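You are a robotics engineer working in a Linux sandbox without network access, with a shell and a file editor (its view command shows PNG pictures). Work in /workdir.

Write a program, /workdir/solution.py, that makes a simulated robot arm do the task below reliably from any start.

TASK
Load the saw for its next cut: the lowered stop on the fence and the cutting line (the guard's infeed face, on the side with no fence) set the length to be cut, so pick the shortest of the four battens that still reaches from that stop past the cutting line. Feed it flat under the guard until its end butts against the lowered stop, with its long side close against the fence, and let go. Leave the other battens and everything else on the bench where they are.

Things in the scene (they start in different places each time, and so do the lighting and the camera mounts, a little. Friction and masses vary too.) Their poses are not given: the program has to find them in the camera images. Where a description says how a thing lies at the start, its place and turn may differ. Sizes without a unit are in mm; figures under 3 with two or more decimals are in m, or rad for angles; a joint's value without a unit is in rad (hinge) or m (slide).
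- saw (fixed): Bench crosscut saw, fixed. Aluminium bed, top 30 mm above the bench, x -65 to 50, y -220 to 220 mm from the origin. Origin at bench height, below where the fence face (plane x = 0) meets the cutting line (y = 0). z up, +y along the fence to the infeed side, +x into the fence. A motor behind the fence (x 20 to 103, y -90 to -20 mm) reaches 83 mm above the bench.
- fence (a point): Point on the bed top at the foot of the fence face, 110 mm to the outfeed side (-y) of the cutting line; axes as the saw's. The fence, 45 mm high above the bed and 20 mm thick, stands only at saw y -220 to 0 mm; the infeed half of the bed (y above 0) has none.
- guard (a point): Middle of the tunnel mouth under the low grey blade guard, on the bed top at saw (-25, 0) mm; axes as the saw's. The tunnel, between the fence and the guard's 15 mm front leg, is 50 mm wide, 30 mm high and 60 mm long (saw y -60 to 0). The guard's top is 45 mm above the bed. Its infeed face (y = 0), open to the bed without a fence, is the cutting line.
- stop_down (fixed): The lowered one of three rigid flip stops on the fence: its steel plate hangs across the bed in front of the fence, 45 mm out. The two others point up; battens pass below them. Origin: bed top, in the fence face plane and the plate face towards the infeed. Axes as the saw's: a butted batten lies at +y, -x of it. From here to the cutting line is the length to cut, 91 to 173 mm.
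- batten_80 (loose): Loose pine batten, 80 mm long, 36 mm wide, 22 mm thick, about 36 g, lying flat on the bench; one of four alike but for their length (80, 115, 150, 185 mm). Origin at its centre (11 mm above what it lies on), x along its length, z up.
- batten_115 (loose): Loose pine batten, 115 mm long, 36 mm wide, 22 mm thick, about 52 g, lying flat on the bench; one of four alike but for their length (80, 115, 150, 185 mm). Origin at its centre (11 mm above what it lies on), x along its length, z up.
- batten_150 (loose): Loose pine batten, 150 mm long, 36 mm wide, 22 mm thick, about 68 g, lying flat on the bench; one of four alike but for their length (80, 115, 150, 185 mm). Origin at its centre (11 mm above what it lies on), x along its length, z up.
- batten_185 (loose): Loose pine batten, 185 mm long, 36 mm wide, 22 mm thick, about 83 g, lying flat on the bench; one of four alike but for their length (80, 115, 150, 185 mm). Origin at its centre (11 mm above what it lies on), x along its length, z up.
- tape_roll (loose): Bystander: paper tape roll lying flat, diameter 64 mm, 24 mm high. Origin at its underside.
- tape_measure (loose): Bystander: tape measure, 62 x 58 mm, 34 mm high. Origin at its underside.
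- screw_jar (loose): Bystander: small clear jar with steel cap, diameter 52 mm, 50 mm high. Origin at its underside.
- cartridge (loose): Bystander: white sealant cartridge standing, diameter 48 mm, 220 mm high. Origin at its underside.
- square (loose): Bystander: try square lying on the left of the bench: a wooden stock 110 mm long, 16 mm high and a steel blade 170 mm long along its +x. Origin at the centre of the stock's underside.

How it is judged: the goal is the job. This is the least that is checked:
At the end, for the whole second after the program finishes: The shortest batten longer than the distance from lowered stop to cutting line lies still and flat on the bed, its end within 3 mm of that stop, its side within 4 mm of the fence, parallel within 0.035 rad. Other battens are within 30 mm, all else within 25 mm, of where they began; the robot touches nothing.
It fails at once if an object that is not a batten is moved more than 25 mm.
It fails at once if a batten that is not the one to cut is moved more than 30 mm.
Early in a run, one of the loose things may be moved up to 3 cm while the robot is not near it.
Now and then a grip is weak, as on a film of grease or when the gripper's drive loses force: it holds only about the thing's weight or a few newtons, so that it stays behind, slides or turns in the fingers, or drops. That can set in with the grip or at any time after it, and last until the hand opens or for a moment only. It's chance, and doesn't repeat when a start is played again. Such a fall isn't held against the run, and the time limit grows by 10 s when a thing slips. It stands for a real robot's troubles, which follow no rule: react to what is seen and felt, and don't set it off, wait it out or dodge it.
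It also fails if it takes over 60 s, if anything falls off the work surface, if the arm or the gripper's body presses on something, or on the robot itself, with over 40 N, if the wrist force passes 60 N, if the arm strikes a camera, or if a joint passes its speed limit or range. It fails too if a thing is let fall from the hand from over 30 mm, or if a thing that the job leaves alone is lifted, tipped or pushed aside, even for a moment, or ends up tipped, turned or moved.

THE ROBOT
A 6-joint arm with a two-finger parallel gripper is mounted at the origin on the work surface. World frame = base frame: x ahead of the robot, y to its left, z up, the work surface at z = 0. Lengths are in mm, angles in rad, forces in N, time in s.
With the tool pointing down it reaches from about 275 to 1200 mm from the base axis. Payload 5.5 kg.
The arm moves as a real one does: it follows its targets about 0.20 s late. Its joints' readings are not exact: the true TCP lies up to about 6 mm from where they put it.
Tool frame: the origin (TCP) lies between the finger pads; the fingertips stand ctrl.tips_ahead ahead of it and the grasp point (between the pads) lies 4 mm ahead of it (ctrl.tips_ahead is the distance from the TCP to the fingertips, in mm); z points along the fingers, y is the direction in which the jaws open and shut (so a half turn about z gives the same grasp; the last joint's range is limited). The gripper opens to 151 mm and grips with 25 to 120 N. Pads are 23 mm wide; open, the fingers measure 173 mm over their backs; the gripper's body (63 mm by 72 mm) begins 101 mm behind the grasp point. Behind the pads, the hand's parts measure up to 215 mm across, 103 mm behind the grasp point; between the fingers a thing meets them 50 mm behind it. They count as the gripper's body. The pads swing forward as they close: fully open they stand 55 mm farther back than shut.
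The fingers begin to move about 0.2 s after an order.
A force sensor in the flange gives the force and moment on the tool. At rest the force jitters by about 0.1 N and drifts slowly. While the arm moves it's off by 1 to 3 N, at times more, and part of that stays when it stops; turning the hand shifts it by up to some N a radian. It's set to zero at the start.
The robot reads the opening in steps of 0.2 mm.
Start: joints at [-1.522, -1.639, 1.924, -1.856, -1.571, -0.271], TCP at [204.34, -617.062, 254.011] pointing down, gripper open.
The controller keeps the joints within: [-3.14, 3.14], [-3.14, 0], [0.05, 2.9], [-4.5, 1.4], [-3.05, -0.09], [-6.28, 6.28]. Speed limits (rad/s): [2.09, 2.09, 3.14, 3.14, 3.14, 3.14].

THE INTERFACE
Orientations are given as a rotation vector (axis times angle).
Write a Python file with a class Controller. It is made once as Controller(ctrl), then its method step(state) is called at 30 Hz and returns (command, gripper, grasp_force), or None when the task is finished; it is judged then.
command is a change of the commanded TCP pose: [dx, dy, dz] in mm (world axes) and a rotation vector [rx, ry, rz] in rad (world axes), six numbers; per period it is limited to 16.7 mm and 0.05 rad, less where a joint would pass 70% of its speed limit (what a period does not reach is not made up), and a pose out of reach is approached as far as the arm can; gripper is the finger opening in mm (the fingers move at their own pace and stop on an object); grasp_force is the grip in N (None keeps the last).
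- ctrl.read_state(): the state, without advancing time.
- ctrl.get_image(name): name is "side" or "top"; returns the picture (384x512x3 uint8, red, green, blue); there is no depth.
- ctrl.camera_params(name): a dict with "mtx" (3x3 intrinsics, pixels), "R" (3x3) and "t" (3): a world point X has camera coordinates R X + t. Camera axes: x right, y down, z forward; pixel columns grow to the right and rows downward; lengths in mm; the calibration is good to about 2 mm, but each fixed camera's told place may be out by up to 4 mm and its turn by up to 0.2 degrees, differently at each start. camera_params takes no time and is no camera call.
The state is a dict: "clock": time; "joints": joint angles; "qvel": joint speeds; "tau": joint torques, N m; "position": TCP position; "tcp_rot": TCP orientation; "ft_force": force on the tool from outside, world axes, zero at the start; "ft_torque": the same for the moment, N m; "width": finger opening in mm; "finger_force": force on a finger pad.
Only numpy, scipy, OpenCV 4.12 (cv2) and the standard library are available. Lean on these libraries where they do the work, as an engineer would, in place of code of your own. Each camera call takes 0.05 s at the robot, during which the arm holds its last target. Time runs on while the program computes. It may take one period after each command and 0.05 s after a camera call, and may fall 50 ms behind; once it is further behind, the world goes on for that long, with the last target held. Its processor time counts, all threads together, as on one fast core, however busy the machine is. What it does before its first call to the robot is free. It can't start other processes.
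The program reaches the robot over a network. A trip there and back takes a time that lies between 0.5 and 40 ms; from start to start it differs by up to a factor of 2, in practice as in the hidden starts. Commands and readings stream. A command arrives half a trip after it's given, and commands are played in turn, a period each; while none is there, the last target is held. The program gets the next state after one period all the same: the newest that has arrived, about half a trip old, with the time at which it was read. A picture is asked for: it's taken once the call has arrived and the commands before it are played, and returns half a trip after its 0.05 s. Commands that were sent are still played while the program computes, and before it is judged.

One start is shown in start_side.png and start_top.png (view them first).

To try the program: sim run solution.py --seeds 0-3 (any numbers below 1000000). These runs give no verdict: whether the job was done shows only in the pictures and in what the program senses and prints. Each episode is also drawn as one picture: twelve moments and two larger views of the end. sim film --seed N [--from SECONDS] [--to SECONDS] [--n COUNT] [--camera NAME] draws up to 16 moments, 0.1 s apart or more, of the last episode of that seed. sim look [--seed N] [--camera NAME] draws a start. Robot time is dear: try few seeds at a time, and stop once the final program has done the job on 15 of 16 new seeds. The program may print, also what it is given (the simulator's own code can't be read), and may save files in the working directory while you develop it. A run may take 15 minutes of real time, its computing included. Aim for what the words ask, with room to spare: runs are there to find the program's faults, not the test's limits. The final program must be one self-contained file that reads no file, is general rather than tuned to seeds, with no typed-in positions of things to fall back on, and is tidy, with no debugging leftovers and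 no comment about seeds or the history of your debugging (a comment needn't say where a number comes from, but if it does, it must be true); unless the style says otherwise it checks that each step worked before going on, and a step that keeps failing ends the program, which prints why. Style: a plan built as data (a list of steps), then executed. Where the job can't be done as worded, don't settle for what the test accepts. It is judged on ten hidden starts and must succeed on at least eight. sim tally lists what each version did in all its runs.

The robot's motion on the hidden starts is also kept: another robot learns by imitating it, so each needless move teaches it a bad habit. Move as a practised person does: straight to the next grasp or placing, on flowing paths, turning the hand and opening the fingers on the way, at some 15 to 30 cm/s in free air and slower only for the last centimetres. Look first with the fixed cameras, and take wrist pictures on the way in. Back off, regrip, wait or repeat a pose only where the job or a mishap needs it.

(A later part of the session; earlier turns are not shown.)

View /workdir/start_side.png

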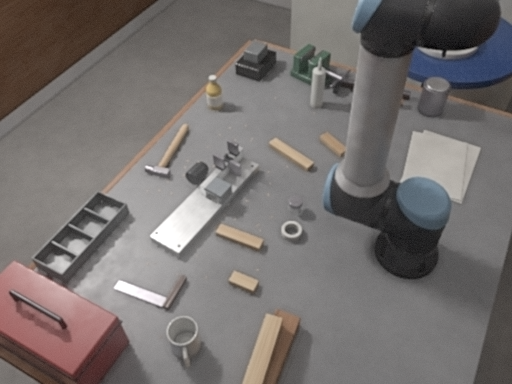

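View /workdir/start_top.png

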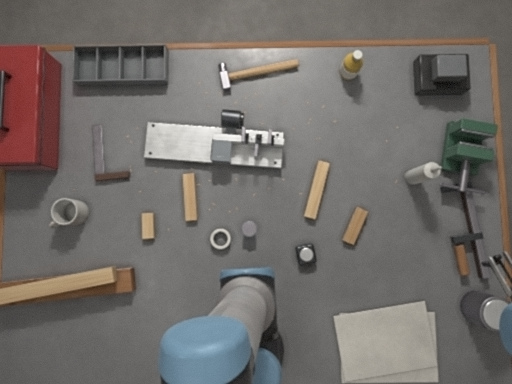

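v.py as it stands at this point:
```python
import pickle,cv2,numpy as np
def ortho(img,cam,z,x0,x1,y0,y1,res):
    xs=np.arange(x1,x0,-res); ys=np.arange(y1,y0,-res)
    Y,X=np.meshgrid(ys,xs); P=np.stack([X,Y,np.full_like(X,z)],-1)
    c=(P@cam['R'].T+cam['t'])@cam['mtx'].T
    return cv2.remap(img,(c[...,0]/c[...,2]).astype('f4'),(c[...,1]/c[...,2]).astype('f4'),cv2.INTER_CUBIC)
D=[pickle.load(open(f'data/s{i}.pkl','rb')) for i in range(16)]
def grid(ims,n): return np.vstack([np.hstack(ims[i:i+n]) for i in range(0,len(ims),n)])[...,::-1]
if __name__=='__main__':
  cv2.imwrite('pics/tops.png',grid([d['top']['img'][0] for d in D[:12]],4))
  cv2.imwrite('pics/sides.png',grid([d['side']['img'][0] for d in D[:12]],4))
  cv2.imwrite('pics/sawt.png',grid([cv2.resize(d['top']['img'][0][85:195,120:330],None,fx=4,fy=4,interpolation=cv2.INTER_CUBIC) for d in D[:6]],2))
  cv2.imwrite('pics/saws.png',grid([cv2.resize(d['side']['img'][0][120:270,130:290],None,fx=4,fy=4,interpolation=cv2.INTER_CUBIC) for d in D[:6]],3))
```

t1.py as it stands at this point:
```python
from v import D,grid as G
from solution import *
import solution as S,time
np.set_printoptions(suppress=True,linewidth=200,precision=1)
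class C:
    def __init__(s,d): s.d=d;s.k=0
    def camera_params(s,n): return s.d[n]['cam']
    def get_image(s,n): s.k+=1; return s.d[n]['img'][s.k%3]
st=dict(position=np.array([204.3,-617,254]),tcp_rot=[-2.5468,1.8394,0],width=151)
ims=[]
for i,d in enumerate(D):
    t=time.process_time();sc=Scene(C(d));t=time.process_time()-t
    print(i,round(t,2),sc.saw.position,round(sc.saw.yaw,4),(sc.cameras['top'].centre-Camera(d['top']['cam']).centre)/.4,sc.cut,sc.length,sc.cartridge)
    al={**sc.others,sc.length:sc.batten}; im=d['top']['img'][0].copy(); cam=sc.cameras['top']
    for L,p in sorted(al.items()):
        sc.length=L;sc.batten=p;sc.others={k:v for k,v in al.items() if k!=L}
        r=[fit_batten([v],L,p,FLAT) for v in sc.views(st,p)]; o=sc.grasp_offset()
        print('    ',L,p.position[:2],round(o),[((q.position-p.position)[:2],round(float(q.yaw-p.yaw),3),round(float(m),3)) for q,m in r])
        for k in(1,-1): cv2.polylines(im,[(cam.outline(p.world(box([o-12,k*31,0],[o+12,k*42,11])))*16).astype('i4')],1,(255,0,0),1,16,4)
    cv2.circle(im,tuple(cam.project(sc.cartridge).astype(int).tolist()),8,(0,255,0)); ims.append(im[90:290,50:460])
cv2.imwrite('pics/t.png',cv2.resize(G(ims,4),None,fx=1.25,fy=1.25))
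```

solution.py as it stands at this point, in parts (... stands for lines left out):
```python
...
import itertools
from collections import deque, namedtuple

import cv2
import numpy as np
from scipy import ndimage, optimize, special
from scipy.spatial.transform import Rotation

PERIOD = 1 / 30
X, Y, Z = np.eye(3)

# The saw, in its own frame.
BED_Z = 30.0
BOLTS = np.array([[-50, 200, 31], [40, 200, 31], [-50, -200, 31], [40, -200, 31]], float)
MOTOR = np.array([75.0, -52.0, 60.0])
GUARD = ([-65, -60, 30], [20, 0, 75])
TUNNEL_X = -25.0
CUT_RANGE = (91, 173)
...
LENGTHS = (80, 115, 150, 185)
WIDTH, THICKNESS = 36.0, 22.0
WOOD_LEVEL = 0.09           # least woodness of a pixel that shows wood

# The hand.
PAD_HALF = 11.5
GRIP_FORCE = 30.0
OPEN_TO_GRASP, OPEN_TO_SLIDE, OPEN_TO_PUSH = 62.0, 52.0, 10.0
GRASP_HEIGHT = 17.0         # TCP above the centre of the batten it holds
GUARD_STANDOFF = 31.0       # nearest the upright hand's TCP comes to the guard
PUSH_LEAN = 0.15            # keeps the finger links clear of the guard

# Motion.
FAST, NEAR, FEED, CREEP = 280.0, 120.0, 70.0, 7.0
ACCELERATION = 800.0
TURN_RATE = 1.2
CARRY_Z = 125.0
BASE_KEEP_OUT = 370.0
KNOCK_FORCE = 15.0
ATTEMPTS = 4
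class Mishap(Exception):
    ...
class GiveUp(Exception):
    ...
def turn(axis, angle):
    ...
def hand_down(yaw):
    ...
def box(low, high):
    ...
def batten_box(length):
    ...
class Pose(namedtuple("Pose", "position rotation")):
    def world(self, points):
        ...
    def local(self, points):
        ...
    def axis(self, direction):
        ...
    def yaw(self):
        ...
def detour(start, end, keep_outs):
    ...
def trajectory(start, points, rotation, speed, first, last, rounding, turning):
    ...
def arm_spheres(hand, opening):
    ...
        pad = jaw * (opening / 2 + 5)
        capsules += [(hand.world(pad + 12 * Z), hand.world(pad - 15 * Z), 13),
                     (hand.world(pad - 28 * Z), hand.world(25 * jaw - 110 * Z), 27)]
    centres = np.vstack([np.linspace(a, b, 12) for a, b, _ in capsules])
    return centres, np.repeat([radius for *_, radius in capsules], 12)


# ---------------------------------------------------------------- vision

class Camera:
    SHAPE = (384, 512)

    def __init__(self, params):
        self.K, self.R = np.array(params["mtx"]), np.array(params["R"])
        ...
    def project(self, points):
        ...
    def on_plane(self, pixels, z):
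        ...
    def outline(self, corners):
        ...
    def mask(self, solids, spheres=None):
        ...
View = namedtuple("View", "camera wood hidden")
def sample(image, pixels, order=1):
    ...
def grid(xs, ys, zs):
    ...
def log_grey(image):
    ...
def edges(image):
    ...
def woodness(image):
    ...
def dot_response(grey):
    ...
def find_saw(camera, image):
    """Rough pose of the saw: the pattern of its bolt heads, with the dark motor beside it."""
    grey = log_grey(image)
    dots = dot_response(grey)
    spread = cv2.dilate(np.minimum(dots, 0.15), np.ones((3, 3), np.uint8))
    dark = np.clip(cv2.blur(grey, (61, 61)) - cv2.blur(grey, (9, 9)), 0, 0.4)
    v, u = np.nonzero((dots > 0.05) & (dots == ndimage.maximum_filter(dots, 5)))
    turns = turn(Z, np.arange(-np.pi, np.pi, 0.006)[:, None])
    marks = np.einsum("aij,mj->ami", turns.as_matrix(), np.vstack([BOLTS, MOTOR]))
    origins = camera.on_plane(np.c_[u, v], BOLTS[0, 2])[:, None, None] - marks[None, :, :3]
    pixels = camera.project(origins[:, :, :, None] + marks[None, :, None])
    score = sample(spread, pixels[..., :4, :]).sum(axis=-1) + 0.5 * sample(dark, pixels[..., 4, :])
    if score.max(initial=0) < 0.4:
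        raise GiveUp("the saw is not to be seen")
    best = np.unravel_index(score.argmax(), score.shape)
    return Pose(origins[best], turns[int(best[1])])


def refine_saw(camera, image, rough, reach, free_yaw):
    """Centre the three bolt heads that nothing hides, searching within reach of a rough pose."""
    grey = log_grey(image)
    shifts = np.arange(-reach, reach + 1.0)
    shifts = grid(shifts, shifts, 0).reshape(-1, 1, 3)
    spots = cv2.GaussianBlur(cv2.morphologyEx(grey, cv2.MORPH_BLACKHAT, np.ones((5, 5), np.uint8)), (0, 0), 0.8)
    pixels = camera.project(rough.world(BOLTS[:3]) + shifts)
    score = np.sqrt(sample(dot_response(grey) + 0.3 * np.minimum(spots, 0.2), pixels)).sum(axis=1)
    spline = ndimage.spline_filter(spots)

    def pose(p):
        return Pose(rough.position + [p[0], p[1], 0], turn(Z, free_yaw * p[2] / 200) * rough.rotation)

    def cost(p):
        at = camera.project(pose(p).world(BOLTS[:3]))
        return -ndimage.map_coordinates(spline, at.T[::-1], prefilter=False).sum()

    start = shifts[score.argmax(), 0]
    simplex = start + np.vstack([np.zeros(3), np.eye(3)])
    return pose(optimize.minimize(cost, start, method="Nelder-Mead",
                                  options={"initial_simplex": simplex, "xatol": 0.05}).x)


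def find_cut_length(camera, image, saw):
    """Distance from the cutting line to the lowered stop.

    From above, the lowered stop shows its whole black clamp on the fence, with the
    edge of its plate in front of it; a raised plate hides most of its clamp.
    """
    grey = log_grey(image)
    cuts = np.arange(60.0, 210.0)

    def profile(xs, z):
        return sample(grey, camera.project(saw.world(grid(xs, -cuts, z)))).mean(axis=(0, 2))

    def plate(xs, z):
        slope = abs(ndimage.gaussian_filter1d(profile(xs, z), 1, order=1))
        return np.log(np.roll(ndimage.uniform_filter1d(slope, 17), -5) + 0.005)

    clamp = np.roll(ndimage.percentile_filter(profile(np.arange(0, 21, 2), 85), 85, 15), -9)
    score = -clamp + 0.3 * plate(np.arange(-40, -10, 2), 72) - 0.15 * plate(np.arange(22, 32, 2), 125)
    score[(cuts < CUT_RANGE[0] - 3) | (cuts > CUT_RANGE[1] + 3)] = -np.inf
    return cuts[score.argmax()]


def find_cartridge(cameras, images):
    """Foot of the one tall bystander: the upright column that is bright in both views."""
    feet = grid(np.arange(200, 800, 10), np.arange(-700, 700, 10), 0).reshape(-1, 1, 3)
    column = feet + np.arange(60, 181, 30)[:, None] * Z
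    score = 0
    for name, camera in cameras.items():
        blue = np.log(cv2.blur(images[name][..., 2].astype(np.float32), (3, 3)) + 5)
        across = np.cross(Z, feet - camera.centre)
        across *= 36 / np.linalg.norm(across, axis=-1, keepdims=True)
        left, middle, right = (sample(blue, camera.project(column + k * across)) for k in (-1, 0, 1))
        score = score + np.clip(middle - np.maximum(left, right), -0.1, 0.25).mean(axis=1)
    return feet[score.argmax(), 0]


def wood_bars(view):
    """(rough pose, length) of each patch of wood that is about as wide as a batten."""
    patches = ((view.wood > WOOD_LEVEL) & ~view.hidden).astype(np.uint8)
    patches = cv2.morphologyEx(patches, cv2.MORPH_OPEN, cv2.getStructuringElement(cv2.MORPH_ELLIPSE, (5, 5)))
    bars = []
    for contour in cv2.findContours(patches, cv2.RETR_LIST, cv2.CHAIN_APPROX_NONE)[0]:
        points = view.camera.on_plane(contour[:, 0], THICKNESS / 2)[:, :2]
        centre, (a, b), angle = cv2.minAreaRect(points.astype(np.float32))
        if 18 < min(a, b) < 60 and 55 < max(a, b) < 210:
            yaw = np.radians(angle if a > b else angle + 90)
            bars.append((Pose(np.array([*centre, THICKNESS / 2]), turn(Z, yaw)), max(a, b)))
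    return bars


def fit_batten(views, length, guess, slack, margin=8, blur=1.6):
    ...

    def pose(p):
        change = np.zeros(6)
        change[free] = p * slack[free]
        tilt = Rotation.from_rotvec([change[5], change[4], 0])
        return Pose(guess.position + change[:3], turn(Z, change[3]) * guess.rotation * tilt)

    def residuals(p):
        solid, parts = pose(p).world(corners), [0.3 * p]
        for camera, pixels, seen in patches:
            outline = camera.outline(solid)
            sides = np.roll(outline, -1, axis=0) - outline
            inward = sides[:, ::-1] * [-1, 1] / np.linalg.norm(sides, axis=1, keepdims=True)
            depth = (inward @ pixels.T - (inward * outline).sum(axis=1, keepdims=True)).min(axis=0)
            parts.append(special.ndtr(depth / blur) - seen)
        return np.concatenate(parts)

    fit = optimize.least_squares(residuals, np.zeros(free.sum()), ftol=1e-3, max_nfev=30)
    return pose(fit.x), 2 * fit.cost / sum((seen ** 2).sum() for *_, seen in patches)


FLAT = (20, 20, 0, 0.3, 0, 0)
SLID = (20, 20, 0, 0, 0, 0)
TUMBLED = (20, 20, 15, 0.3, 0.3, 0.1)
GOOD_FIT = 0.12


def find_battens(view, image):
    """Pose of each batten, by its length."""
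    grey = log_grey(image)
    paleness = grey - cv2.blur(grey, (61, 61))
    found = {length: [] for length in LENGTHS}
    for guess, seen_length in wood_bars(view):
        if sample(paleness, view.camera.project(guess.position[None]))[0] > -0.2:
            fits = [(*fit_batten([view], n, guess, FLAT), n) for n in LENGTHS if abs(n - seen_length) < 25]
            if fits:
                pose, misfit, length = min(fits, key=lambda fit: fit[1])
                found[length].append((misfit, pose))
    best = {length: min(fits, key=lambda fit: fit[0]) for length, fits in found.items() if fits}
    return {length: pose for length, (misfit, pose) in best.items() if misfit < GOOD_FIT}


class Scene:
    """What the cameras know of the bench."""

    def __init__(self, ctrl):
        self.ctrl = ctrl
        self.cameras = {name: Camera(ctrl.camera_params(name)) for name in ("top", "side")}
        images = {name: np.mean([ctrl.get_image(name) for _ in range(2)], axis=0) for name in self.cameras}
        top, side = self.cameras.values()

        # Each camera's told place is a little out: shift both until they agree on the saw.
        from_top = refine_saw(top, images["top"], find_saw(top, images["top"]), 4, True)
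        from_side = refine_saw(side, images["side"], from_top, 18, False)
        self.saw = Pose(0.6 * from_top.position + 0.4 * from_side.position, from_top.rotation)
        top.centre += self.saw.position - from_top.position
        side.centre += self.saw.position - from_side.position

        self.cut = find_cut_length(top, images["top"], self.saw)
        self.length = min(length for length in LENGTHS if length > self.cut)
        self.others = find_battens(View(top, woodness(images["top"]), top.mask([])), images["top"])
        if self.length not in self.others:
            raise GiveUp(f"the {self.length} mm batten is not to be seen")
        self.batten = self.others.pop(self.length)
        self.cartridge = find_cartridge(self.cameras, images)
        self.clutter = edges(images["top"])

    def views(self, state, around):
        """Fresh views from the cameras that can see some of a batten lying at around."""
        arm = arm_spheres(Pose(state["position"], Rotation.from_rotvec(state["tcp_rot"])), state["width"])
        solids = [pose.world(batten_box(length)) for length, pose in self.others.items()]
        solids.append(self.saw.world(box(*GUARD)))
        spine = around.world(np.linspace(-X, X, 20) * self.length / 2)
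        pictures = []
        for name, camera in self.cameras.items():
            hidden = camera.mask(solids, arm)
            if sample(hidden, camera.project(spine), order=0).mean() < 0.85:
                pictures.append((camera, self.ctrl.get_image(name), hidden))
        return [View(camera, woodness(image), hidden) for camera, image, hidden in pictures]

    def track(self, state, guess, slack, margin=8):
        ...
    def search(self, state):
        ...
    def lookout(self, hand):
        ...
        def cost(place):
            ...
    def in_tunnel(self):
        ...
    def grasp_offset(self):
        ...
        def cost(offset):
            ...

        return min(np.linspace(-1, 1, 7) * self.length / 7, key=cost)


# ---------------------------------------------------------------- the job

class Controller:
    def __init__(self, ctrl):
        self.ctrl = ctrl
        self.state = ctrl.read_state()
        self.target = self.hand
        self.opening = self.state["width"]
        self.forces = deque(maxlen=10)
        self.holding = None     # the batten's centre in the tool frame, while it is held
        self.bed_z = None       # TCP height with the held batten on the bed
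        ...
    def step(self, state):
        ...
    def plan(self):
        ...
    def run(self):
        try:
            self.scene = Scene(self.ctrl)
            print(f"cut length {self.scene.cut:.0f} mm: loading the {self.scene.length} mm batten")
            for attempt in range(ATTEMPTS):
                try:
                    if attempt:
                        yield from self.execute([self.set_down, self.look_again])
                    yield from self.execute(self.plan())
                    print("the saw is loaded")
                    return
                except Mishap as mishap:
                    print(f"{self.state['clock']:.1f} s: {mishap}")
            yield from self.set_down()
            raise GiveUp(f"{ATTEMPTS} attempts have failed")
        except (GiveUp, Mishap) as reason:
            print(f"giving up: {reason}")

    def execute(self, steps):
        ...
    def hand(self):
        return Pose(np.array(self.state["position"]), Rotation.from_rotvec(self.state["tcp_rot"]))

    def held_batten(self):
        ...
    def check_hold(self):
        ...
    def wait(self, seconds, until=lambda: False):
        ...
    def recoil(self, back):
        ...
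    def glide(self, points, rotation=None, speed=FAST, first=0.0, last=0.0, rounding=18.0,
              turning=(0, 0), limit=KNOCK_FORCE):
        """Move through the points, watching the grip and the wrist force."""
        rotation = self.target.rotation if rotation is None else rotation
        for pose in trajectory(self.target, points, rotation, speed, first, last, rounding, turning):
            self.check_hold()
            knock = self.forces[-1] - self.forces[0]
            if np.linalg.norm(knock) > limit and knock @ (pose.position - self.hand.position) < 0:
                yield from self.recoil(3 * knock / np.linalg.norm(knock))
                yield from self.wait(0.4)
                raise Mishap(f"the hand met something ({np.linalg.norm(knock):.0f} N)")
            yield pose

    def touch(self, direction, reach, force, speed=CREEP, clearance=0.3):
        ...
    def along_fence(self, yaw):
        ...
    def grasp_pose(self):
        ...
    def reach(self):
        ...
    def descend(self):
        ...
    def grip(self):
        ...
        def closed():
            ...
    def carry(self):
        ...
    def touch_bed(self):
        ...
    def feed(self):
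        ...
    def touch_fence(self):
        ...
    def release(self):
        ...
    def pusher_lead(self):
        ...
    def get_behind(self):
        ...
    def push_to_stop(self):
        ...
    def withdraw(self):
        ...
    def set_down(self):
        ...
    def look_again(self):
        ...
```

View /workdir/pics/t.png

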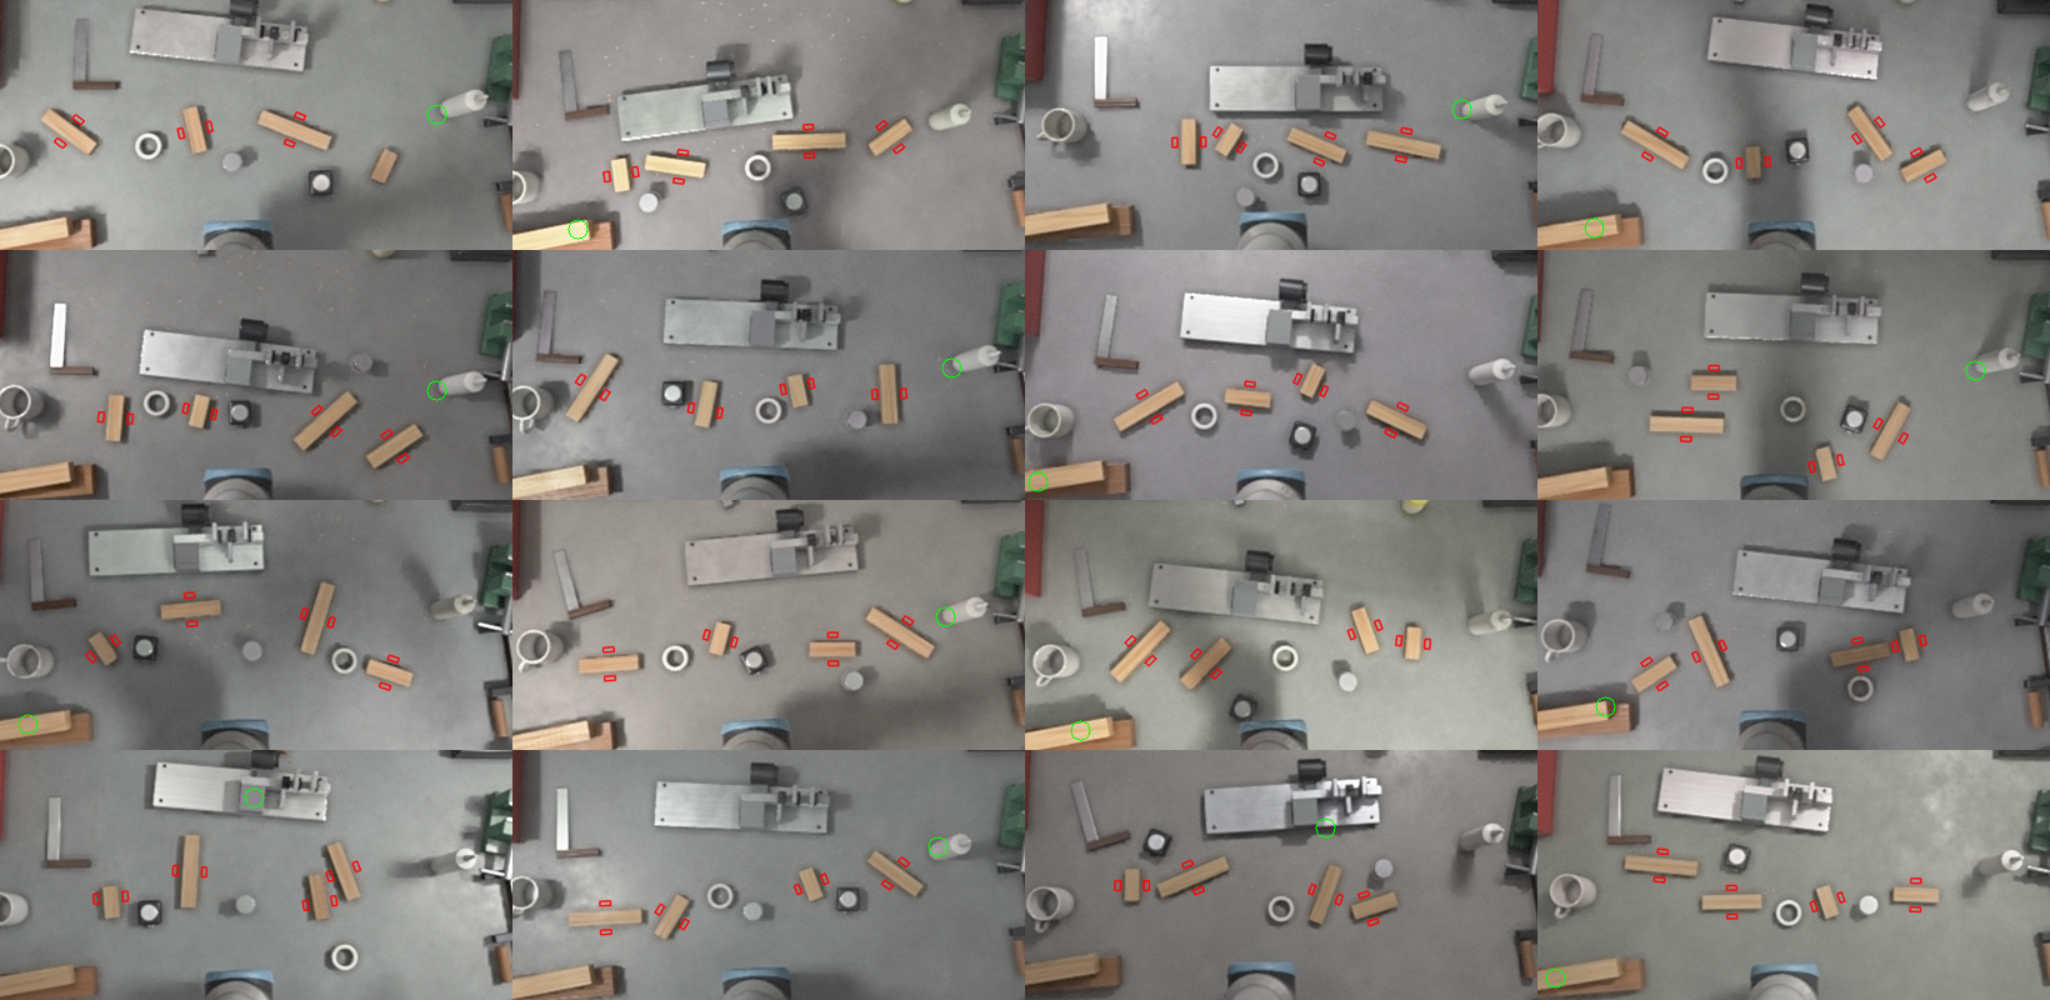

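```bash
cd /workdir; python3 - <<'E'
import re
s=open('solution.py').read()
def between(a,b,new):
    global s
    i=s.index(a); j=s.index(b,i); s=s[:i]+new+s[j:]
between('def refine_saw','def find_cut_length','''def refine_saw(camera, grey, rough):
    """Centre the pose on the three bolt heads that the stops never hide."""
    spots = cv2.morphologyEx(grey, cv2.MORPH_BLACKHAT, np.ones((5, 5), np.uint8))
    spline = ndimage.spline_filter(cv2.GaussianBlur(spots, (0, 0), 0.8))

    def pose(p):
        return Pose(rough.position + [p[0], p[1], 0], turn(Z, p[2] / 200) * rough.rotation)

    def cost(p):
        pixels = camera.project(pose(p).world(BOLTS[:3]))
        return -ndimage.map_coordinates(spline, pixels.T[::-1], prefilter=False).sum()

    start = min(grid(*[[-3, 0, 3]] * 3).reshape(-1, 3), key=cost)
    options = {"initial_simplex": start + np.vstack([np.zeros(3), np.eye(3)]), "xatol": 0.05}
    return pose(optimize.minimize(cost, start, method="Nelder-Mead", options=options).x)


''')
s=s.replace("return Pose(origins[best], turns[int(best[1])])","return refine_saw(camera, grey, Pose(origins[best], turns[int(best[1])]))")
between('    clamp = np.roll','    score[(cuts','''    fence = profile(np.arange(0, 21, 2), 85)
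    clamp = 0.5 * np.roll(fence, -23) - np.roll(ndimage.percentile_filter(fence, 85, 15), -9)
    score = clamp + 0.3 * plate(np.arange(-40, -10, 2), 72) - 0.15 * plate(np.arange(22, 32, 2), 125)
''')
between('def find_cartridge','def wood_bars','''def find_cartridge(cameras, images):
    """Foot of the one tall bystander: an upright white column whose flanks show in both views."""
    feet = grid(np.arange(250, 750, 6), np.arange(-650, 650, 6), 0).reshape(-1, 1, 3)
    column = feet + np.arange(30, 171, 28)[:, None] * Z
    score = 0
    for name, camera in cameras.items():
        white = cv2.GaussianBlur(np.log(images[name].min(axis=2).astype(np.float32) + 5), (0, 0), 0.7)
        across = np.cross(Z, feet - camera.centre)
        across /= np.linalg.norm(across, axis=-1, keepdims=True)
        for flank in (across, -across):
            inside, outside = (sample(white, camera.project(column + r * flank), order=0) for r in (17, 31))
            contrast = np.minimum(np.maximum(inside - outside, 0.3 * (outside - inside)), 0.3)
            score = score + np.log(contrast + 0.04).mean(axis=1)
        score -= 2 * (sample(woodness(images[name]), camera.project(column), order=0) > WOOD_LEVEL).mean(axis=1)
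    return feet[score.argmax(), 0]


''')
between('def find_battens','class Scene','''def find_battens(view, saw):
    """Pose of each batten, by its length; of like pieces of wood, the one nearer the saw."""
    found = {}
    for guess, seen_length in wood_bars(view):
        place = saw.local(guess.position)
        behind_saw = place[0] > MOTOR[0]
        for length in LENGTHS:
            if abs(length - seen_length) < 20 and not behind_saw:
                pose, misfit = fit_batten([view], length, guess, FLAT)
                if misfit < GOOD_FIT:
                    found.setdefault(length, []).append((misfit + 1e-4 * np.linalg.norm(place), pose))
    return {length: min(fits, key=lambda fit: fit[0])[1] for length, fits in found.items()}


''')
between('    def __init__(self, ctrl):\n        self.ctrl = ctrl\n        self.cameras','        self.cartridge = find','''    def __init__(self, ctrl, state):
        self.ctrl = ctrl
        self.cameras = {name: Camera(ctrl.camera_params(name)) for name in ("top", "side")}
        images = {name: ctrl.get_image(name) for name in self.cameras}
        top, side = (View(camera, woodness(images[name]), camera.mask([], arm_of(state)))
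                     for name, camera in self.cameras.items())
        saw = find_saw(top.camera, images["top"])
        battens = find_battens(top, saw)
        self.cut = find_cut_length(top.camera, images["top"], saw)
        self.length = min(length for length in LENGTHS if length > self.cut)
        if self.length not in battens:
            raise GiveUp(f"the {self.length} mm batten is not to be seen")

        # Each camera's told place is a little out: shift both until they agree on the battens.
        fits = [(pose, *fit_batten([side], length, pose, SLID, 12)) for length, pose in battens.items()]
        gaps = [seen.position - pose.position for pose, seen, misfit in fits if misfit < GOOD_FIT / 3]
        gap = np.median(gaps, axis=0) if gaps else np.zeros(3)
        shift = 0.4 * gap
        top.camera.centre += shift
        side.camera.centre += shift - gap
        self.saw = Pose(saw.position + shift, saw.rotation)
        self.others = {length: Pose(pose.position + shift, pose.rotation) for length, pose in battens.items()}
        self.batten = self.others.pop(self.length)
''')
s=s.replace('''        arm = arm_spheres(Pose(state["position"], Rotation.from_rotvec(state["tcp_rot"])), state["width"])\n''','        arm = arm_of(state)\n')
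s=s.replace('''# ---------------------------------------------------------------- vision''','''def hand_of(state):
    return Pose(np.array(state["position"]), Rotation.from_rotvec(state["tcp_rot"]))


def arm_of(state):
    return arm_spheres(hand_of(state), state["width"])


# ---------------------------------------------------------------- vision''')
s=s.replace('''return Pose(np.array(self.state["position"]), Rotation.from_rotvec(self.state["tcp_rot"]))''','return hand_of(self.state)')
s=s.replace('Scene(self.ctrl)','Scene(self.ctrl, self.state)').replace('62.0, 52.0','56.0, 50.0')
open('solution.py','w').write(s)
E
sed -i 's/Scene(C(d))/Scene(C(d),st)/' t1.py; python3 t1.py | awk '/^[0-9]/{print ""; printf "%s |",$0} /^ /{printf " %s",$1}'
cat > mkdev.py <<'E'
open('dev.py','w').write(open('solution.py').read()+open('devtail.py').read())
E
cat > devtail.py <<'E'

import pickle
np.set_printoptions(suppress=True,linewidth=200,precision=1)
_fb=fit_batten
FITS=[]
def fit_batten(views,length,guess,slack,margin=8,**k):
    p,m=_fb(views,length,guess,slack,margin,**k); FITS.append((len(views),p.position-guess.position,round(float(m),3))); return p,m
class Spy:
    def __init__(s,c,o): s.c=c; s.o=o; s.tips_ahead=c.tips_ahead; s.camera_params=c.camera_params; s.read_state=c.read_state
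    def get_image(s,n):
        im=s.c.get_image(n); s.o.ims.append((s.o.cur,n,im,s.o.state)); return im
Base=Controller
class Controller(Base):
    def __init__(s,c):
        s.ims=[];s.log=[];s.cur='start';Base.__init__(s,Spy(c,s))
    def step(s,st):
        s.log.append((s.cur,[st['clock'],*s.target.position,*st['position'],*st['ft_force'],*st['ft_torque'],st['width'],st['finger_force']]))
        return Base.step(s,st)
    def execute(s,steps):
        for f in steps:
            s.cur=f.__name__; FITS.clear(); n=len(s.log)-1
            try: yield from Base.execute(s,[f])
            finally:
                F=np.array([l[1][7:10] for l in s.log[n:]])
                print(f"  {s.state['clock']:.2f} {s.cur:12s}",s.scene.saw.local(s.target.position),'w %.1f ff %.0f'%(s.state['width'],s.state['finger_force']),'dF %.1f'%np.linalg.norm(F-F[0],axis=1).max(),*FITS[-3:])
    def run(s):
        yield from Base.run(s)
        sc=s.scene; s.cur='check'
        if sc:
            yield from s.glide([sc.saw.world([-25,330,170])],limit=np.inf); yield from s.wait(.4)
            g=Pose(sc.saw.world([-18,sc.length/2-sc.cut,41]),turn(Z,sc.saw.yaw+np.pi/2))
            for v in sc.views(s.state,g):
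                p,m=_fb([v],sc.length,g,FLAT); print('CHECK',sc.saw.local(p.position)-sc.saw.local(g.position),round(p.yaw-g.yaw,3),round(m,3))
        name='%d_%d'%tuple(sc.saw.position[:2]) if sc else 'fail'; print('saved',name)
        pickle.dump(dict(log=s.log,ims=s.ims,cams={n:s.ctrl.camera_params(n) for n in('top','side')},cut=sc and sc.cut),open('data/r_%s.pkl'%name,'wb'))
E
python3 mkdev.py; echo; sim run dev.py --seeds 0-1
```

```text

0 0.62 [709.7  65.4   0. ] -0.1187 [-9.7  3.6  0. ] 131.0 150 [ 526. -518.    0.] | 80 115 150 185
1 0.46 [542.7 148.    0. ] 0.1054 [0. 0. 0.] 104.0 115 [ 490. -464.    0.] | 80 115 150 185
2 0.58 [569.8 -36.1   0. ] 0.0208 [0. 0. 0.] 165.0 185 [ 520. -488.    0.] | 80 115 150 185
3 0.53 [700.6  -6.1   0. ] -0.1041 [0.5 4.4 0. ] 101.0 115 [ 562. -482.    0.] | 80 115 150 185
4 0.56 [532.8  46.1   0. ] -0.0968 [4.  5.2 0. ] 132.0 150 [ 472. -518.    0.] | 80 115 150 185
5 0.63 [615.3  18.5   0. ] -0.056 [1.6 1.6 0. ] 128.0 150 [ 502. -512.    0.] | 80 115 150 185
6 0.52 [624.6  32.7   0. ] -0.0638 [4.2 2.5 0. ] 169.0 185 [ 502. -512.    0.] | 80 115 150 185
7 0.47 [645.6 -22.4   0. ] -0.0271 [3.7 1.  0. ] 138.0 150 [ 526. -524.    0.] | 80 115 150 185
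8 0.7 [676.9 172.1   0. ] 0.0667 [-3.  -5.8  0. ] 134.0 150 [ 586. -632.    0.] | 80 115 150 185
9 0.49 [678.  -27.6   0. ] 0.0647 [-7.1 10.1  0. ] 94.0 115 [ 508. -494.    0.] | 80 115 150 185
10 0.53 [579.6 108.8   0. ] -0.1116 [ 8.7 -0.6  0. ] 171.0 185 [ 478. -494.    0.] | 80 115 150 185
11 0.6 [583.8 -94.8   0. ] -0.0869 [-4.3  7.   0. ] 128.0 150 [ 514. -458.    0.] | 80 115 150 185
12 0.52 [710.1  14.7   0. ] -0.0803 [1.2 0.9 0. ] 102.0 115 [688. -14.   0.] | 80 115 150 185
13 0.5 [663.   51.9   0. ] -0.0579 [-7.1  1.7  0. ] 94.0 115 [ 538. -452.    0.] | 80 115 150 185
14 0.77 [648.6 -48.3   0. ] 0.0887 [0. 0. 0.] 133.0 150 [ 676. -152.    0.] | 80 115 150 185
15 0.43 [673.7 125.1   0. ] -0.1071 [-3.9 -0.   0. ] 127.0 150 [598.  52.   0.] | 80 115 150 185
seed 0: ran (18.34 s, 0.31 s of it while the program computed)
  peaks (forces smoothed over 0.04 s; joint_speed as a share of its limit): {'wrist_N': 25.92, 'joint_speed': 0.37}
  printed:
    cut length 131 mm: loading the 150 mm batten
      4.93 reach        [-280.4  347.    93. ] w 56.1 ff 0 dF 8.1
      5.73 descend      [-281.   343.4   28. ] w 56.1 ff 0 dF 2.7 (1, array([-1. , -3.5,  0. ]), 0.007)
      6.20 grip         [-281.   343.4   28. ] w 34.6 ff 32 dF 16.7
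      6.87 carry        [-280.5  343.9   26.8] w 34.6 ff 34 dF 15.1
    6.9 s: step carry failed: the hand met something (19 N)
      7.23 set_down     [-279.6  344.5   28.8] w 46.2 ff 0 dF 25.0
      7.67 look_again   [-279.2  344.9   25.7] w 56.1 ff 0 dF 0.9
    7.7 s: step look_again failed: the hand met something (24 N)
      7.67 set_down     [-279.2  344.9   25.7] w 56.1 ff 0 dF 0.0
      9.93 look_again   [-305.8  568.3  185. ] w 56.1 ff 0 dF 3.1 (2, array([ 0. ,  0. , -0.1]), 0.008) (2, array([-1.8, -1.9, -9.8]), 0.083) (2, array([ 0.1, -0. , -0.3]), 0.07)
      11.43 reach        [-279.2  345.6   95.4] w 56.1 ff 0 dF 2.6
      12.23 descend      [-280.1  345.    30.4] w 56.1 ff 0 dF 2.4 (1, array([-0.9, -0.5,  0. ]), 0.008)
      12.70 grip         [-280.1  345.    30.4] w 34.6 ff 32 dF 20.5
      13.37 carry        [-279.4  345.5   29.1] w 35.9 ff 2 dF 10.8
    13.4 s: step carry failed: the hand met something (22 N)
      14.43 set_down     [-279.4  345.5   23.5] w 46.4 ff 0 dF 15.2
      14.90 look_again   [-278.7  345.4   20.5] w 56.1 ff 0 dF 1.4
    14.9 s: step look_again failed: the hand met something (15 N)
    giving up: 4 attempts have failed
    CHECK [0. 0. 0.] 0.0 inf
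    CHECK [0. 0. 0.] 0.0 inf
    saved 709_65
seed 1: ran (16.15 s, 0.27 s of it while the program computed)
  peaks (forces smoothed over 0.04 s; joint_speed as a share of its limit): {'wrist_N': 39.93, 'joint_speed': 0.3}
  printed:
    cut length 103 mm: loading the 115 mm batten
      2.43 reach        [-141.6 -460.3   93. ] w 56.1 ff 0 dF 3.9
      3.27 descend      [-142.2 -468.    28. ] w 56.1 ff 0 dF 1.6 (1, array([ 0.2, -7.8,  0. ]), 0.018)
      3.73 grip         [-142.2 -468.    28. ] w 34.6 ff 32 dF 22.5
      4.40 carry        [-141.7 -468.8   26.9] w 34.6 ff 34 dF 16.6
    4.4 s: step carry failed: the hand met something (23 N)
      4.77 set_down     [-141.2 -469.6   28.8] w 46.2 ff 0 dF 29.0
      5.20 look_again   [-140.8 -470.2   25.8] w 56.1 ff 0 dF 1.3
    5.2 s: step look_again failed: the hand met something (27 N)
      5.20 set_down     [-140.8 -470.2   25.8] w 56.1 ff 0 dF 0.0
      7.07 look_again   [-260.2 -457.6  185. ] w 56.1 ff 0 dF 2.5 (2, array([ 0. , -0.1, -0.2]), 0.011) (2, array([-1.9,  3.6,  0. ]), 0.028) (2, array([ 0.1, -0.1, -0.2]), 0.013)
      8.21 reach        [-145.4 -461.3  104.4] w 56.1 ff 0 dF 2.4
      9.01 descend      [-147.3 -460.3   39.4] w 56.1 ff 0 dF 2.3 (1, array([-2. ,  0.8,  0. ]), 0.016)
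      9.51 grip         [-147.3 -460.3   39.4] w 34.0 ff 30 dF 36.0
      10.14 carry        [-146.5 -461.3   37.7] w 34.0 ff 34 dF 26.1
    10.1 s: step carry failed: the hand met something (36 N)
      10.51 set_down     [-145.7 -462.7   40.1] w 45.7 ff 0 dF 39.8
      10.94 look_again   [-145.3 -463.2   37.1] w 56.1 ff 0 dF 1.0
    10.9 s: step look_again failed: the hand met something (39 N)
    giving up: 4 attempts have failed
    CHECK [0. 0. 0.] 0.0 inf
    saved 542_148
seed 0 drawn, picture: /workdir/pics/film_21_0.png
seed 1 drawn, picture: /workdir/pics/film_21_1.png
2 run
```

```bash
cd /workdir; cat > lg.py <<'E'
import pickle,sys,numpy as np
np.set_printoptions(suppress=True,linewidth=200,precision=2)
for n,r in pickle.load(open('data/r_%s.pkl'%sys.argv[1],'rb'))['log'][::int(sys.argv[4]) if len(sys.argv)>4 else 1]:
    if float(sys.argv[2])<=r[0]<=float(sys.argv[3]): print(n[:9].ljust(9),np.array(r))
E
python3 lg.py 542_148 3.2 4.45; cat > t2.py <<'E'
from v import D
from solution import *
np.set_printoptions(suppress=True,linewidth=200,precision=1)
st=dict(position=np.array([204.3,-617,254]),tcp_rot=[-2.5468,1.8394,0],width=151)
for i in (1,2,14,3):
    d=D[i]; top,side=[View(c,woodness(d[n]['img'][0]),c.mask([],arm_of(st))) for n in d for c in [Camera(d[n]['cam'])]]
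    for L,p in find_battens(top,find_saw(top.camera,d['top']['img'][0])).items():
        print(i,L,[(q.position-p.position,m) for q,m in (fit_batten([side],L,p,SLID,k) for k in (12,7))])
E
python3 t2.py
```

```text
descend   [   3.2   450.5  -332.38   28.82  450.54 -332.3    42.75    1.88    1.46   -0.51    0.01   -0.01    0.03   56.06    0.  ]
descend   [   3.23  450.5  -332.38   28.21  450.5  -332.3    39.96    1.69    1.43   -1.06    0.01   -0.02    0.03   56.06    0.  ]
descend   [   3.27  450.5  -332.38   28.    450.48 -332.3    37.52    1.01    1.37   -0.54   -0.     -0.02    0.03   56.06    0.  ]
grip      [   3.3   450.5  -332.38   28.    450.5  -332.33   35.47    0.59    0.86   -0.39   -0.     -0.02    0.03   56.06    0.  ]
grip      [   3.33  450.5  -332.38   28.    450.44 -332.28   33.65    0.65    1.43   -0.83    0.01   -0.01    0.02   56.06    0.  ]
grip      [   3.37  450.5  -332.38   28.    450.41 -332.27   32.22    0.75    1.6    -0.26    0.01   -0.01    0.02   56.06    0.  ]
grip      [   3.4   450.5  -332.38   28.    450.4  -332.25   31.1     1.1     1.17    0.41    0.01   -0.02    0.03   56.06    0.  ]
grip      [   3.43  450.5  -332.38   28.    450.43 -332.26   30.29    1.07    1.45    0.08    0.01   -0.01    0.03   56.06    0.  ]
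grip      [   3.47  450.5  -332.38   28.    450.45 -332.27   29.68    1.38    1.28    0.2     0.01   -0.01    0.03   56.06    0.  ]
grip      [   3.5   450.5  -332.38   28.    450.45 -332.3    29.25    1.48    1.75   -0.49    0.01   -0.03    0.03   54.42    0.  ]
grip      [   3.53  450.5  -332.38   28.    450.45 -332.32   28.9     1.27    1.68   -0.29    0.01   -0.03    0.03   49.69    0.  ]
grip      [   3.57  450.5  -332.38   28.    450.47 -332.33   28.66    1.42    1.51   -0.67    0.02   -0.01    0.04   44.41    0.  ]
grip      [   3.6   450.5  -332.38   28.    450.5  -332.31   28.48    3.01    2.49   -0.43    0.2    -0.32    0.04   38.95    0.04]
grip      [   3.63  450.5  -332.38   28.    450.5  -332.4    28.42   -4.62    7.64   20.3     2.21    1.95    0.02   34.76   27.68]
grip      [   3.67  450.5  -332.38   28.    450.74 -332.73   28.65    0.7     2.02    5.56    0.28    0.25    0.03   34.58   31.44]
grip      [   3.7   450.5  -332.38   28.    450.75 -332.71   28.57   -0.6     3.71   10.79    0.98    0.75    0.02   34.58   32.09]
grip      [   3.73  450.5  -332.38   28.    450.77 -332.75   28.6    -0.9     3.93   11.48    1.06    0.78    0.02   34.58   32.12]
carry     [   3.77  450.5  -332.38   29.02  450.8  -332.76   28.6    -0.94    4.31   11.33    1.08    0.8     0.02   34.58   32.14]
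carry     [   3.8   450.5  -332.38   30.04  450.79 -332.79   28.59   -0.37    4.05   10.93    1.02    0.73    0.02   34.58   32.13]
carry     [   3.83  450.5  -332.38   32.01  450.81 -332.78   28.68    1.93    0.84    2.64   -0.2    -0.25    0.04   34.58   31.25]
carry     [   3.87  450.5  -332.38   34.99  450.69 -332.61   28.72    1.16    1.59   -1.2     0.     -0.03    0.02   34.58   30.86]
carry     [   3.9   450.5  -332.38   38.92  450.52 -332.42   29.      0.69    1.66   -1.18    0.03    0.      0.02   34.58   30.83]
carry     [   3.93  450.5  -332.38   43.7   450.42 -332.27   29.7     0.89    1.66   -1.66    0.02   -0.01    0.03   34.58   30.83]
carry     [   3.97  450.81 -332.71   35.3   450.36 -332.19   30.97    1.22    1.42   -2.35    0.02   -0.01    0.03   34.58   30.83]
carry     [   4.    451.13 -333.04   26.89  450.34 -332.16   32.71    0.62    2.09   -0.79    0.11    0.06    0.03   34.58   30.83]
carry     [   4.03  451.13 -333.04   26.89  450.53 -332.39   34.13    0.83    1.64    1.24    0.06    0.01    0.02   34.58   30.83]
carry     [   4.07  451.13 -333.04   26.89  450.84 -332.76   34.32    1.87    1.66    1.14   -0.03   -0.07    0.03   34.58   30.83]
carry     [   4.1   451.13 -333.04   26.89  450.98 -332.89   33.49    1.01    1.41   -0.82    0.     -0.03    0.03   34.58   30.83]
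carry     [   4.13  451.13 -333.04   26.89  450.99 -332.87   32.27    1.35    1.15   -0.91    0.02   -0.02    0.04   34.58   30.83]
carry     [   4.17  451.13 -333.04   26.89  450.95 -332.83   31.07    0.75    1.45   -1.1     0.03   -0.01    0.03   34.58   30.83]
carry     [   4.2   451.13 -333.04   26.89  450.94 -332.82   30.06    1.03    0.87   -1.01    0.02   -0.01    0.03   34.58   30.83]
carry     [   4.23  451.13 -333.04   26.89  450.94 -332.81   29.24    1.32    0.7    -0.97    0.02   -0.02    0.02   34.58   30.83]
carry     [   4.27  451.13 -333.04   26.89  450.94 -332.82   28.6    -3.23    7.02   23.98    2.2     1.64    0.02   34.58   33.95]
carry     [   4.3   451.13 -333.04   26.89  451.23 -333.18   28.54   -2.62    6.05   20.26    1.81    1.32    0.02   34.58   33.2 ]
carry     [   4.33  451.13 -333.04   26.89  451.43 -333.5    28.49   -2.56    6.3    22.74    1.96    1.43    0.01   34.58   33.35]
carry     [   4.37  451.13 -333.04   26.89  451.62 -333.71   28.48   -3.21    6.79   25.75    2.25    1.64    0.02   34.58   33.67]
carry     [   4.4   451.13 -333.04   26.89  451.71 -333.86   28.46   -3.64    7.24   27.48    2.41    1.77    0.01   34.58   33.88]
set_down  [   4.43  451.71 -333.86   30.56  451.8  -333.96   28.45   -3.72    7.52   28.59    2.52    1.87    0.01   34.58   34.02]
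1 80 [(array([ 0.2, -7.2,  0. ]), np.float64(0.042374678971402395)), (array([ 0.2, -7.2,  0. ]), np.float64(0.008771577600818958))]
1 150 [(array([-0.5, -7.6,  0. ]), np.float64(0.1852596392359057)), (array([-0.5, -7.7,  0. ]), np.float64(0.023590088504402768))]
1 185 [(array([ 0.5, -7.5,  0. ]), np.float64(0.06907718388698307)), (array([ 0.5, -7.6,  0. ]), np.float64(0.014171514714028019))]
1 115 [(array([ 0.3, -7.8,  0. ]), np.float64(0.22264567084366793)), (array([ 0.3, -7.9,  0. ]), np.float64(0.039509342525780006))]
2 185 [(array([ 1.1, -2.1,  0. ]), np.float64(0.10881453600680595)), (array([ 1.1, -2.3,  0. ]), np.float64(0.011471007100910528))]
2 150 [(array([ 1.5, -2.5,  0. ]), np.float64(0.09207519324176358)), (array([ 1.5, -2.5,  0. ]), np.float64(0.010091876977931543))]
2 80 [(array([ 0.5, -1.3,  0. ]), np.float64(0.21095226764714015)), (array([ 0.5, -1.4,  0. ]), np.float64(0.012174588112290325))]
2 115 [(array([ 0.6, -0.5,  0. ]), np.float64(0.07192010441807398)), (array([ 0.6, -0.5,  0. ]), np.float64(0.006320915790887557))]
14 115 [(array([ 5.4, -5.7,  0. ]), np.float64(0.2549471494719939)), (array([ 5.4, -5.7,  0. ]), np.float64(0.03877019553673558))]
14 80 [(array([ 4.4, -3.2,  0. ]), np.float64(0.0651505832858106)), (array([ 4.5, -3.2,  0. ]), np.float64(0.015612484971225141))]
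14 150 [(array([ 3.5, -4.4,  0. ]), np.float64(0.08614577863945491)), (array([ 3.3, -4.3,  0. ]), np.float64(0.00909525526190054))]
14 185 [(array([ 3.1, -3.3,  0. ]), np.float64(0.1283849724050046)), (array([ 3.1, -3.3,  0. ]), np.float64(0.0319775177561108))]
3 115 [(array([3.5, 5.8, 0. ]), np.float64(0.04958621160751426)), (array([3.5, 5.7, 0. ]), np.float64(0.013740955166873809))]
3 80 [(array([2.3, 4.5, 0. ]), np.float64(0.01431986622694147)), (array([2.3, 4.5, 0. ]), np.float64(0.011733628843814964))]
3 185 [(array([-1. ,  4.3,  0. ]), np.float64(0.0056672778277389495)), (array([-1. ,  4.2,  0. ]), np.float64(0.004822420067760738))]
3 150 [(array([2.2, 7.1, 0. ]), np.float64(0.15835335009046547)), (array([2.2, 7.1, 0. ]), np.float64(0.01247537290479976))]
```

```bash
cd /workdir; cat > ed.py <<'E'
s=open('solution.py').read()
def between(a,b,new):
    global s
    i=s.index(a); j=s.index(b,i); s=s[:i]+new+s[j:]
def rep(a,b):
    global s
    assert a in s,a
    s=s.replace(a,b)
def save():
    open('solution.py','w').write(s); open('dev.py','w').write(s+open('devtail.py').read())
E
python3 - <<'E'
from ed import *
between('    def residuals(p):','FLAT = (','''    def depths(p):
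        """How far inside the batten's outline each pixel lies."""
        solid, parts = pose(p).world(corners), []
        for camera, pixels, _ in patches:
            outline = camera.outline(solid)
            sides = np.roll(outline, -1, axis=0) - outline
            inward = sides[:, ::-1] * [-1, 1] / np.linalg.norm(sides, axis=1, keepdims=True)
            parts.append((inward @ pixels.T - (inward * outline).sum(axis=1, keepdims=True)).min(axis=0))
        return np.concatenate(parts)

    seen = np.concatenate([values for *_, values in patches])
    fit = optimize.least_squares(lambda p: np.r_[special.ndtr(depths(p) / blur) - seen, 0.3 * p],
                                 np.zeros(free.sum()), ftol=1e-3, max_nfev=30)
    close = depths(fit.x) > -4
    return pose(fit.x), (fit.fun[:len(seen)][close] ** 2).sum() / max((seen[close] ** 2).sum(), 1e-6) + ~close.any()


''')
rep('''    return pose(fit.x), (fit.fun[:len(seen)][close] ** 2).sum() / max((seen[close] ** 2).sum(), 1e-6) + ~close.any()''','''    return pose(fit.x), (1 + (fit.fun[:len(seen)][close] ** 2).sum()) / (1 + (seen[close] ** 2).sum())''')
rep('GOOD_FIT / 3','GOOD_FIT / 2'); rep('GOOD_FIT = 0.12','GOOD_FIT = 0.15')
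rep('''        for pose in trajectory(self.target, points, rotation, speed, first, last, rounding, turning):
            self.check_hold()
''','''        poses = trajectory(self.target, points, rotation, speed, first, last, rounding, turning)
        for tick, pose in enumerate(poses):
            self.check_hold()
            if not first and tick * PERIOD <= LAG:  # a load that eases on setting off is no knock
                self.forces.extend([self.forces[-1]] * self.forces.maxlen)
''')
rep('PERIOD = 1 / 30\n','PERIOD = 1 / 30\nLAG = 0.2\n')
save()
from v import *
cv2.imwrite('pics/t.png',cv2.resize(grid([D[i]['top']['img'][0][120:220,380:480] for i in(8,12,14,15)]+[D[i]['side']['img'][0][30:130,270:370] for i in(8,12,14,15)],4),None,fx=4,fy=4,interpolation=2))
E
sim run dev.py --seeds 0-1
```

View /workdir/pics/t.png

```text
seed 0: ran (20.22 s, 0.33 s of it while the program computed)
  peaks (forces smoothed over 0.04 s; joint_speed as a share of its limit): {'wrist_N': 9.63, 'joint_speed': 0.37}
  printed:
    cut length 131 mm: loading the 150 mm batten
      4.95 reach        [-280.4  347.    93. ] w 56.1 ff 0 dF 7.8
      5.75 descend      [-281.   343.4   28. ] w 56.1 ff 0 dF 2.3 (1, array([-1.1, -3.5,  0. ]), 0.009)
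      6.22 grip         [-281.   343.4   28. ] w 34.6 ff 32 dF 17.2
      8.88 carry        [-25.  100.4  64. ] w 34.6 ff 31 dF 12.1
      9.88 touch_bed    [-24.9 100.4  60.5] w 34.6 ff 32 dF 10.9
      11.48 feed         [-16.9  31.   60.5] w 34.6 ff 31 dF 11.7 (1, array([-4.6,  3.6,  0. ]), 0.027)
      12.12 touch_fence  [-15.3  31.   60.3] w 34.6 ff 31 dF 5.8
      12.38 release      [-15.3  31.   60.3] w 41.0 ff 0 dF 5.8 (1, array([-1.7,  1.6,  0. ]), 0.019)
      13.68 get_behind   [-15.3 135.7  63. ] w 27.7 ff 0 dF 2.8
      16.12 push_to_stop [-15.3  38.5  63. ] w 10.0 ff 4 dF 9.0
      16.95 withdraw     [-15.3  83.5 123. ] w 10.0 ff 0 dF 10.5
    the saw is loaded
    CHECK [0.4 4.8 0. ] 0.019 0.034
    CHECK [ 1.5 -0.9  0. ] 0.041 0.124
    saved 709_65
seed 1: ran (18.35 s, 0.23 s of it while the program computed)
  peaks (forces smoothed over 0.04 s; joint_speed as a share of its limit): {'wrist_N': 12.29, 'joint_speed': 0.3}
  printed:
    cut length 103 mm: loading the 115 mm batten
      2.40 reach        [-141.6 -460.3   93. ] w 56.1 ff 0 dF 3.8
      3.20 descend      [-141.6 -460.7   28. ] w 56.1 ff 0 dF 1.2 (1, array([ 0. , -0.4,  0. ]), 0.02)
      3.67 grip         [-141.6 -460.7   28. ] w 34.6 ff 32 dF 23.1
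      7.07 carry        [-25.  82.  64.] w 34.6 ff 31 dF 15.3
      8.10 touch_bed    [-24.9  82.   60.3] w 34.6 ff 32 dF 12.4
      9.54 feed         [-16.4  31.   60.3] w 34.6 ff 31 dF 12.8 (2, array([-4.4, -7.9,  0. ]), 0.024) (2, array([-0.3, -0.1,  0. ]), 0.025)
      10.47 touch_fence  [-12.8  31.   60.1] w 34.6 ff 31 dF 6.4
      10.74 release      [-12.8  31.   60.1] w 41.0 ff 0 dF 6.6 (1, array([ 1.4, -7.5,  0. ]), 0.031)
      11.91 get_behind   [-12.8 110.1  62.8] w 27.7 ff 0 dF 2.4
      14.28 push_to_stop [-12.8  29.5  62.8] w 10.0 ff 5 dF 11.0
      15.11 withdraw     [-12.8  74.5 122.8] w 10.0 ff 0 dF 11.4
    the saw is loaded
    CHECK [-0.9  6.1  0. ] 0.011 0.047
    saved 542_145
seed 0 drawn, picture: /workdir/pics/film_23_0.png
seed 1 drawn, picture: /workdir/pics/film_23_1.png
2 run
```

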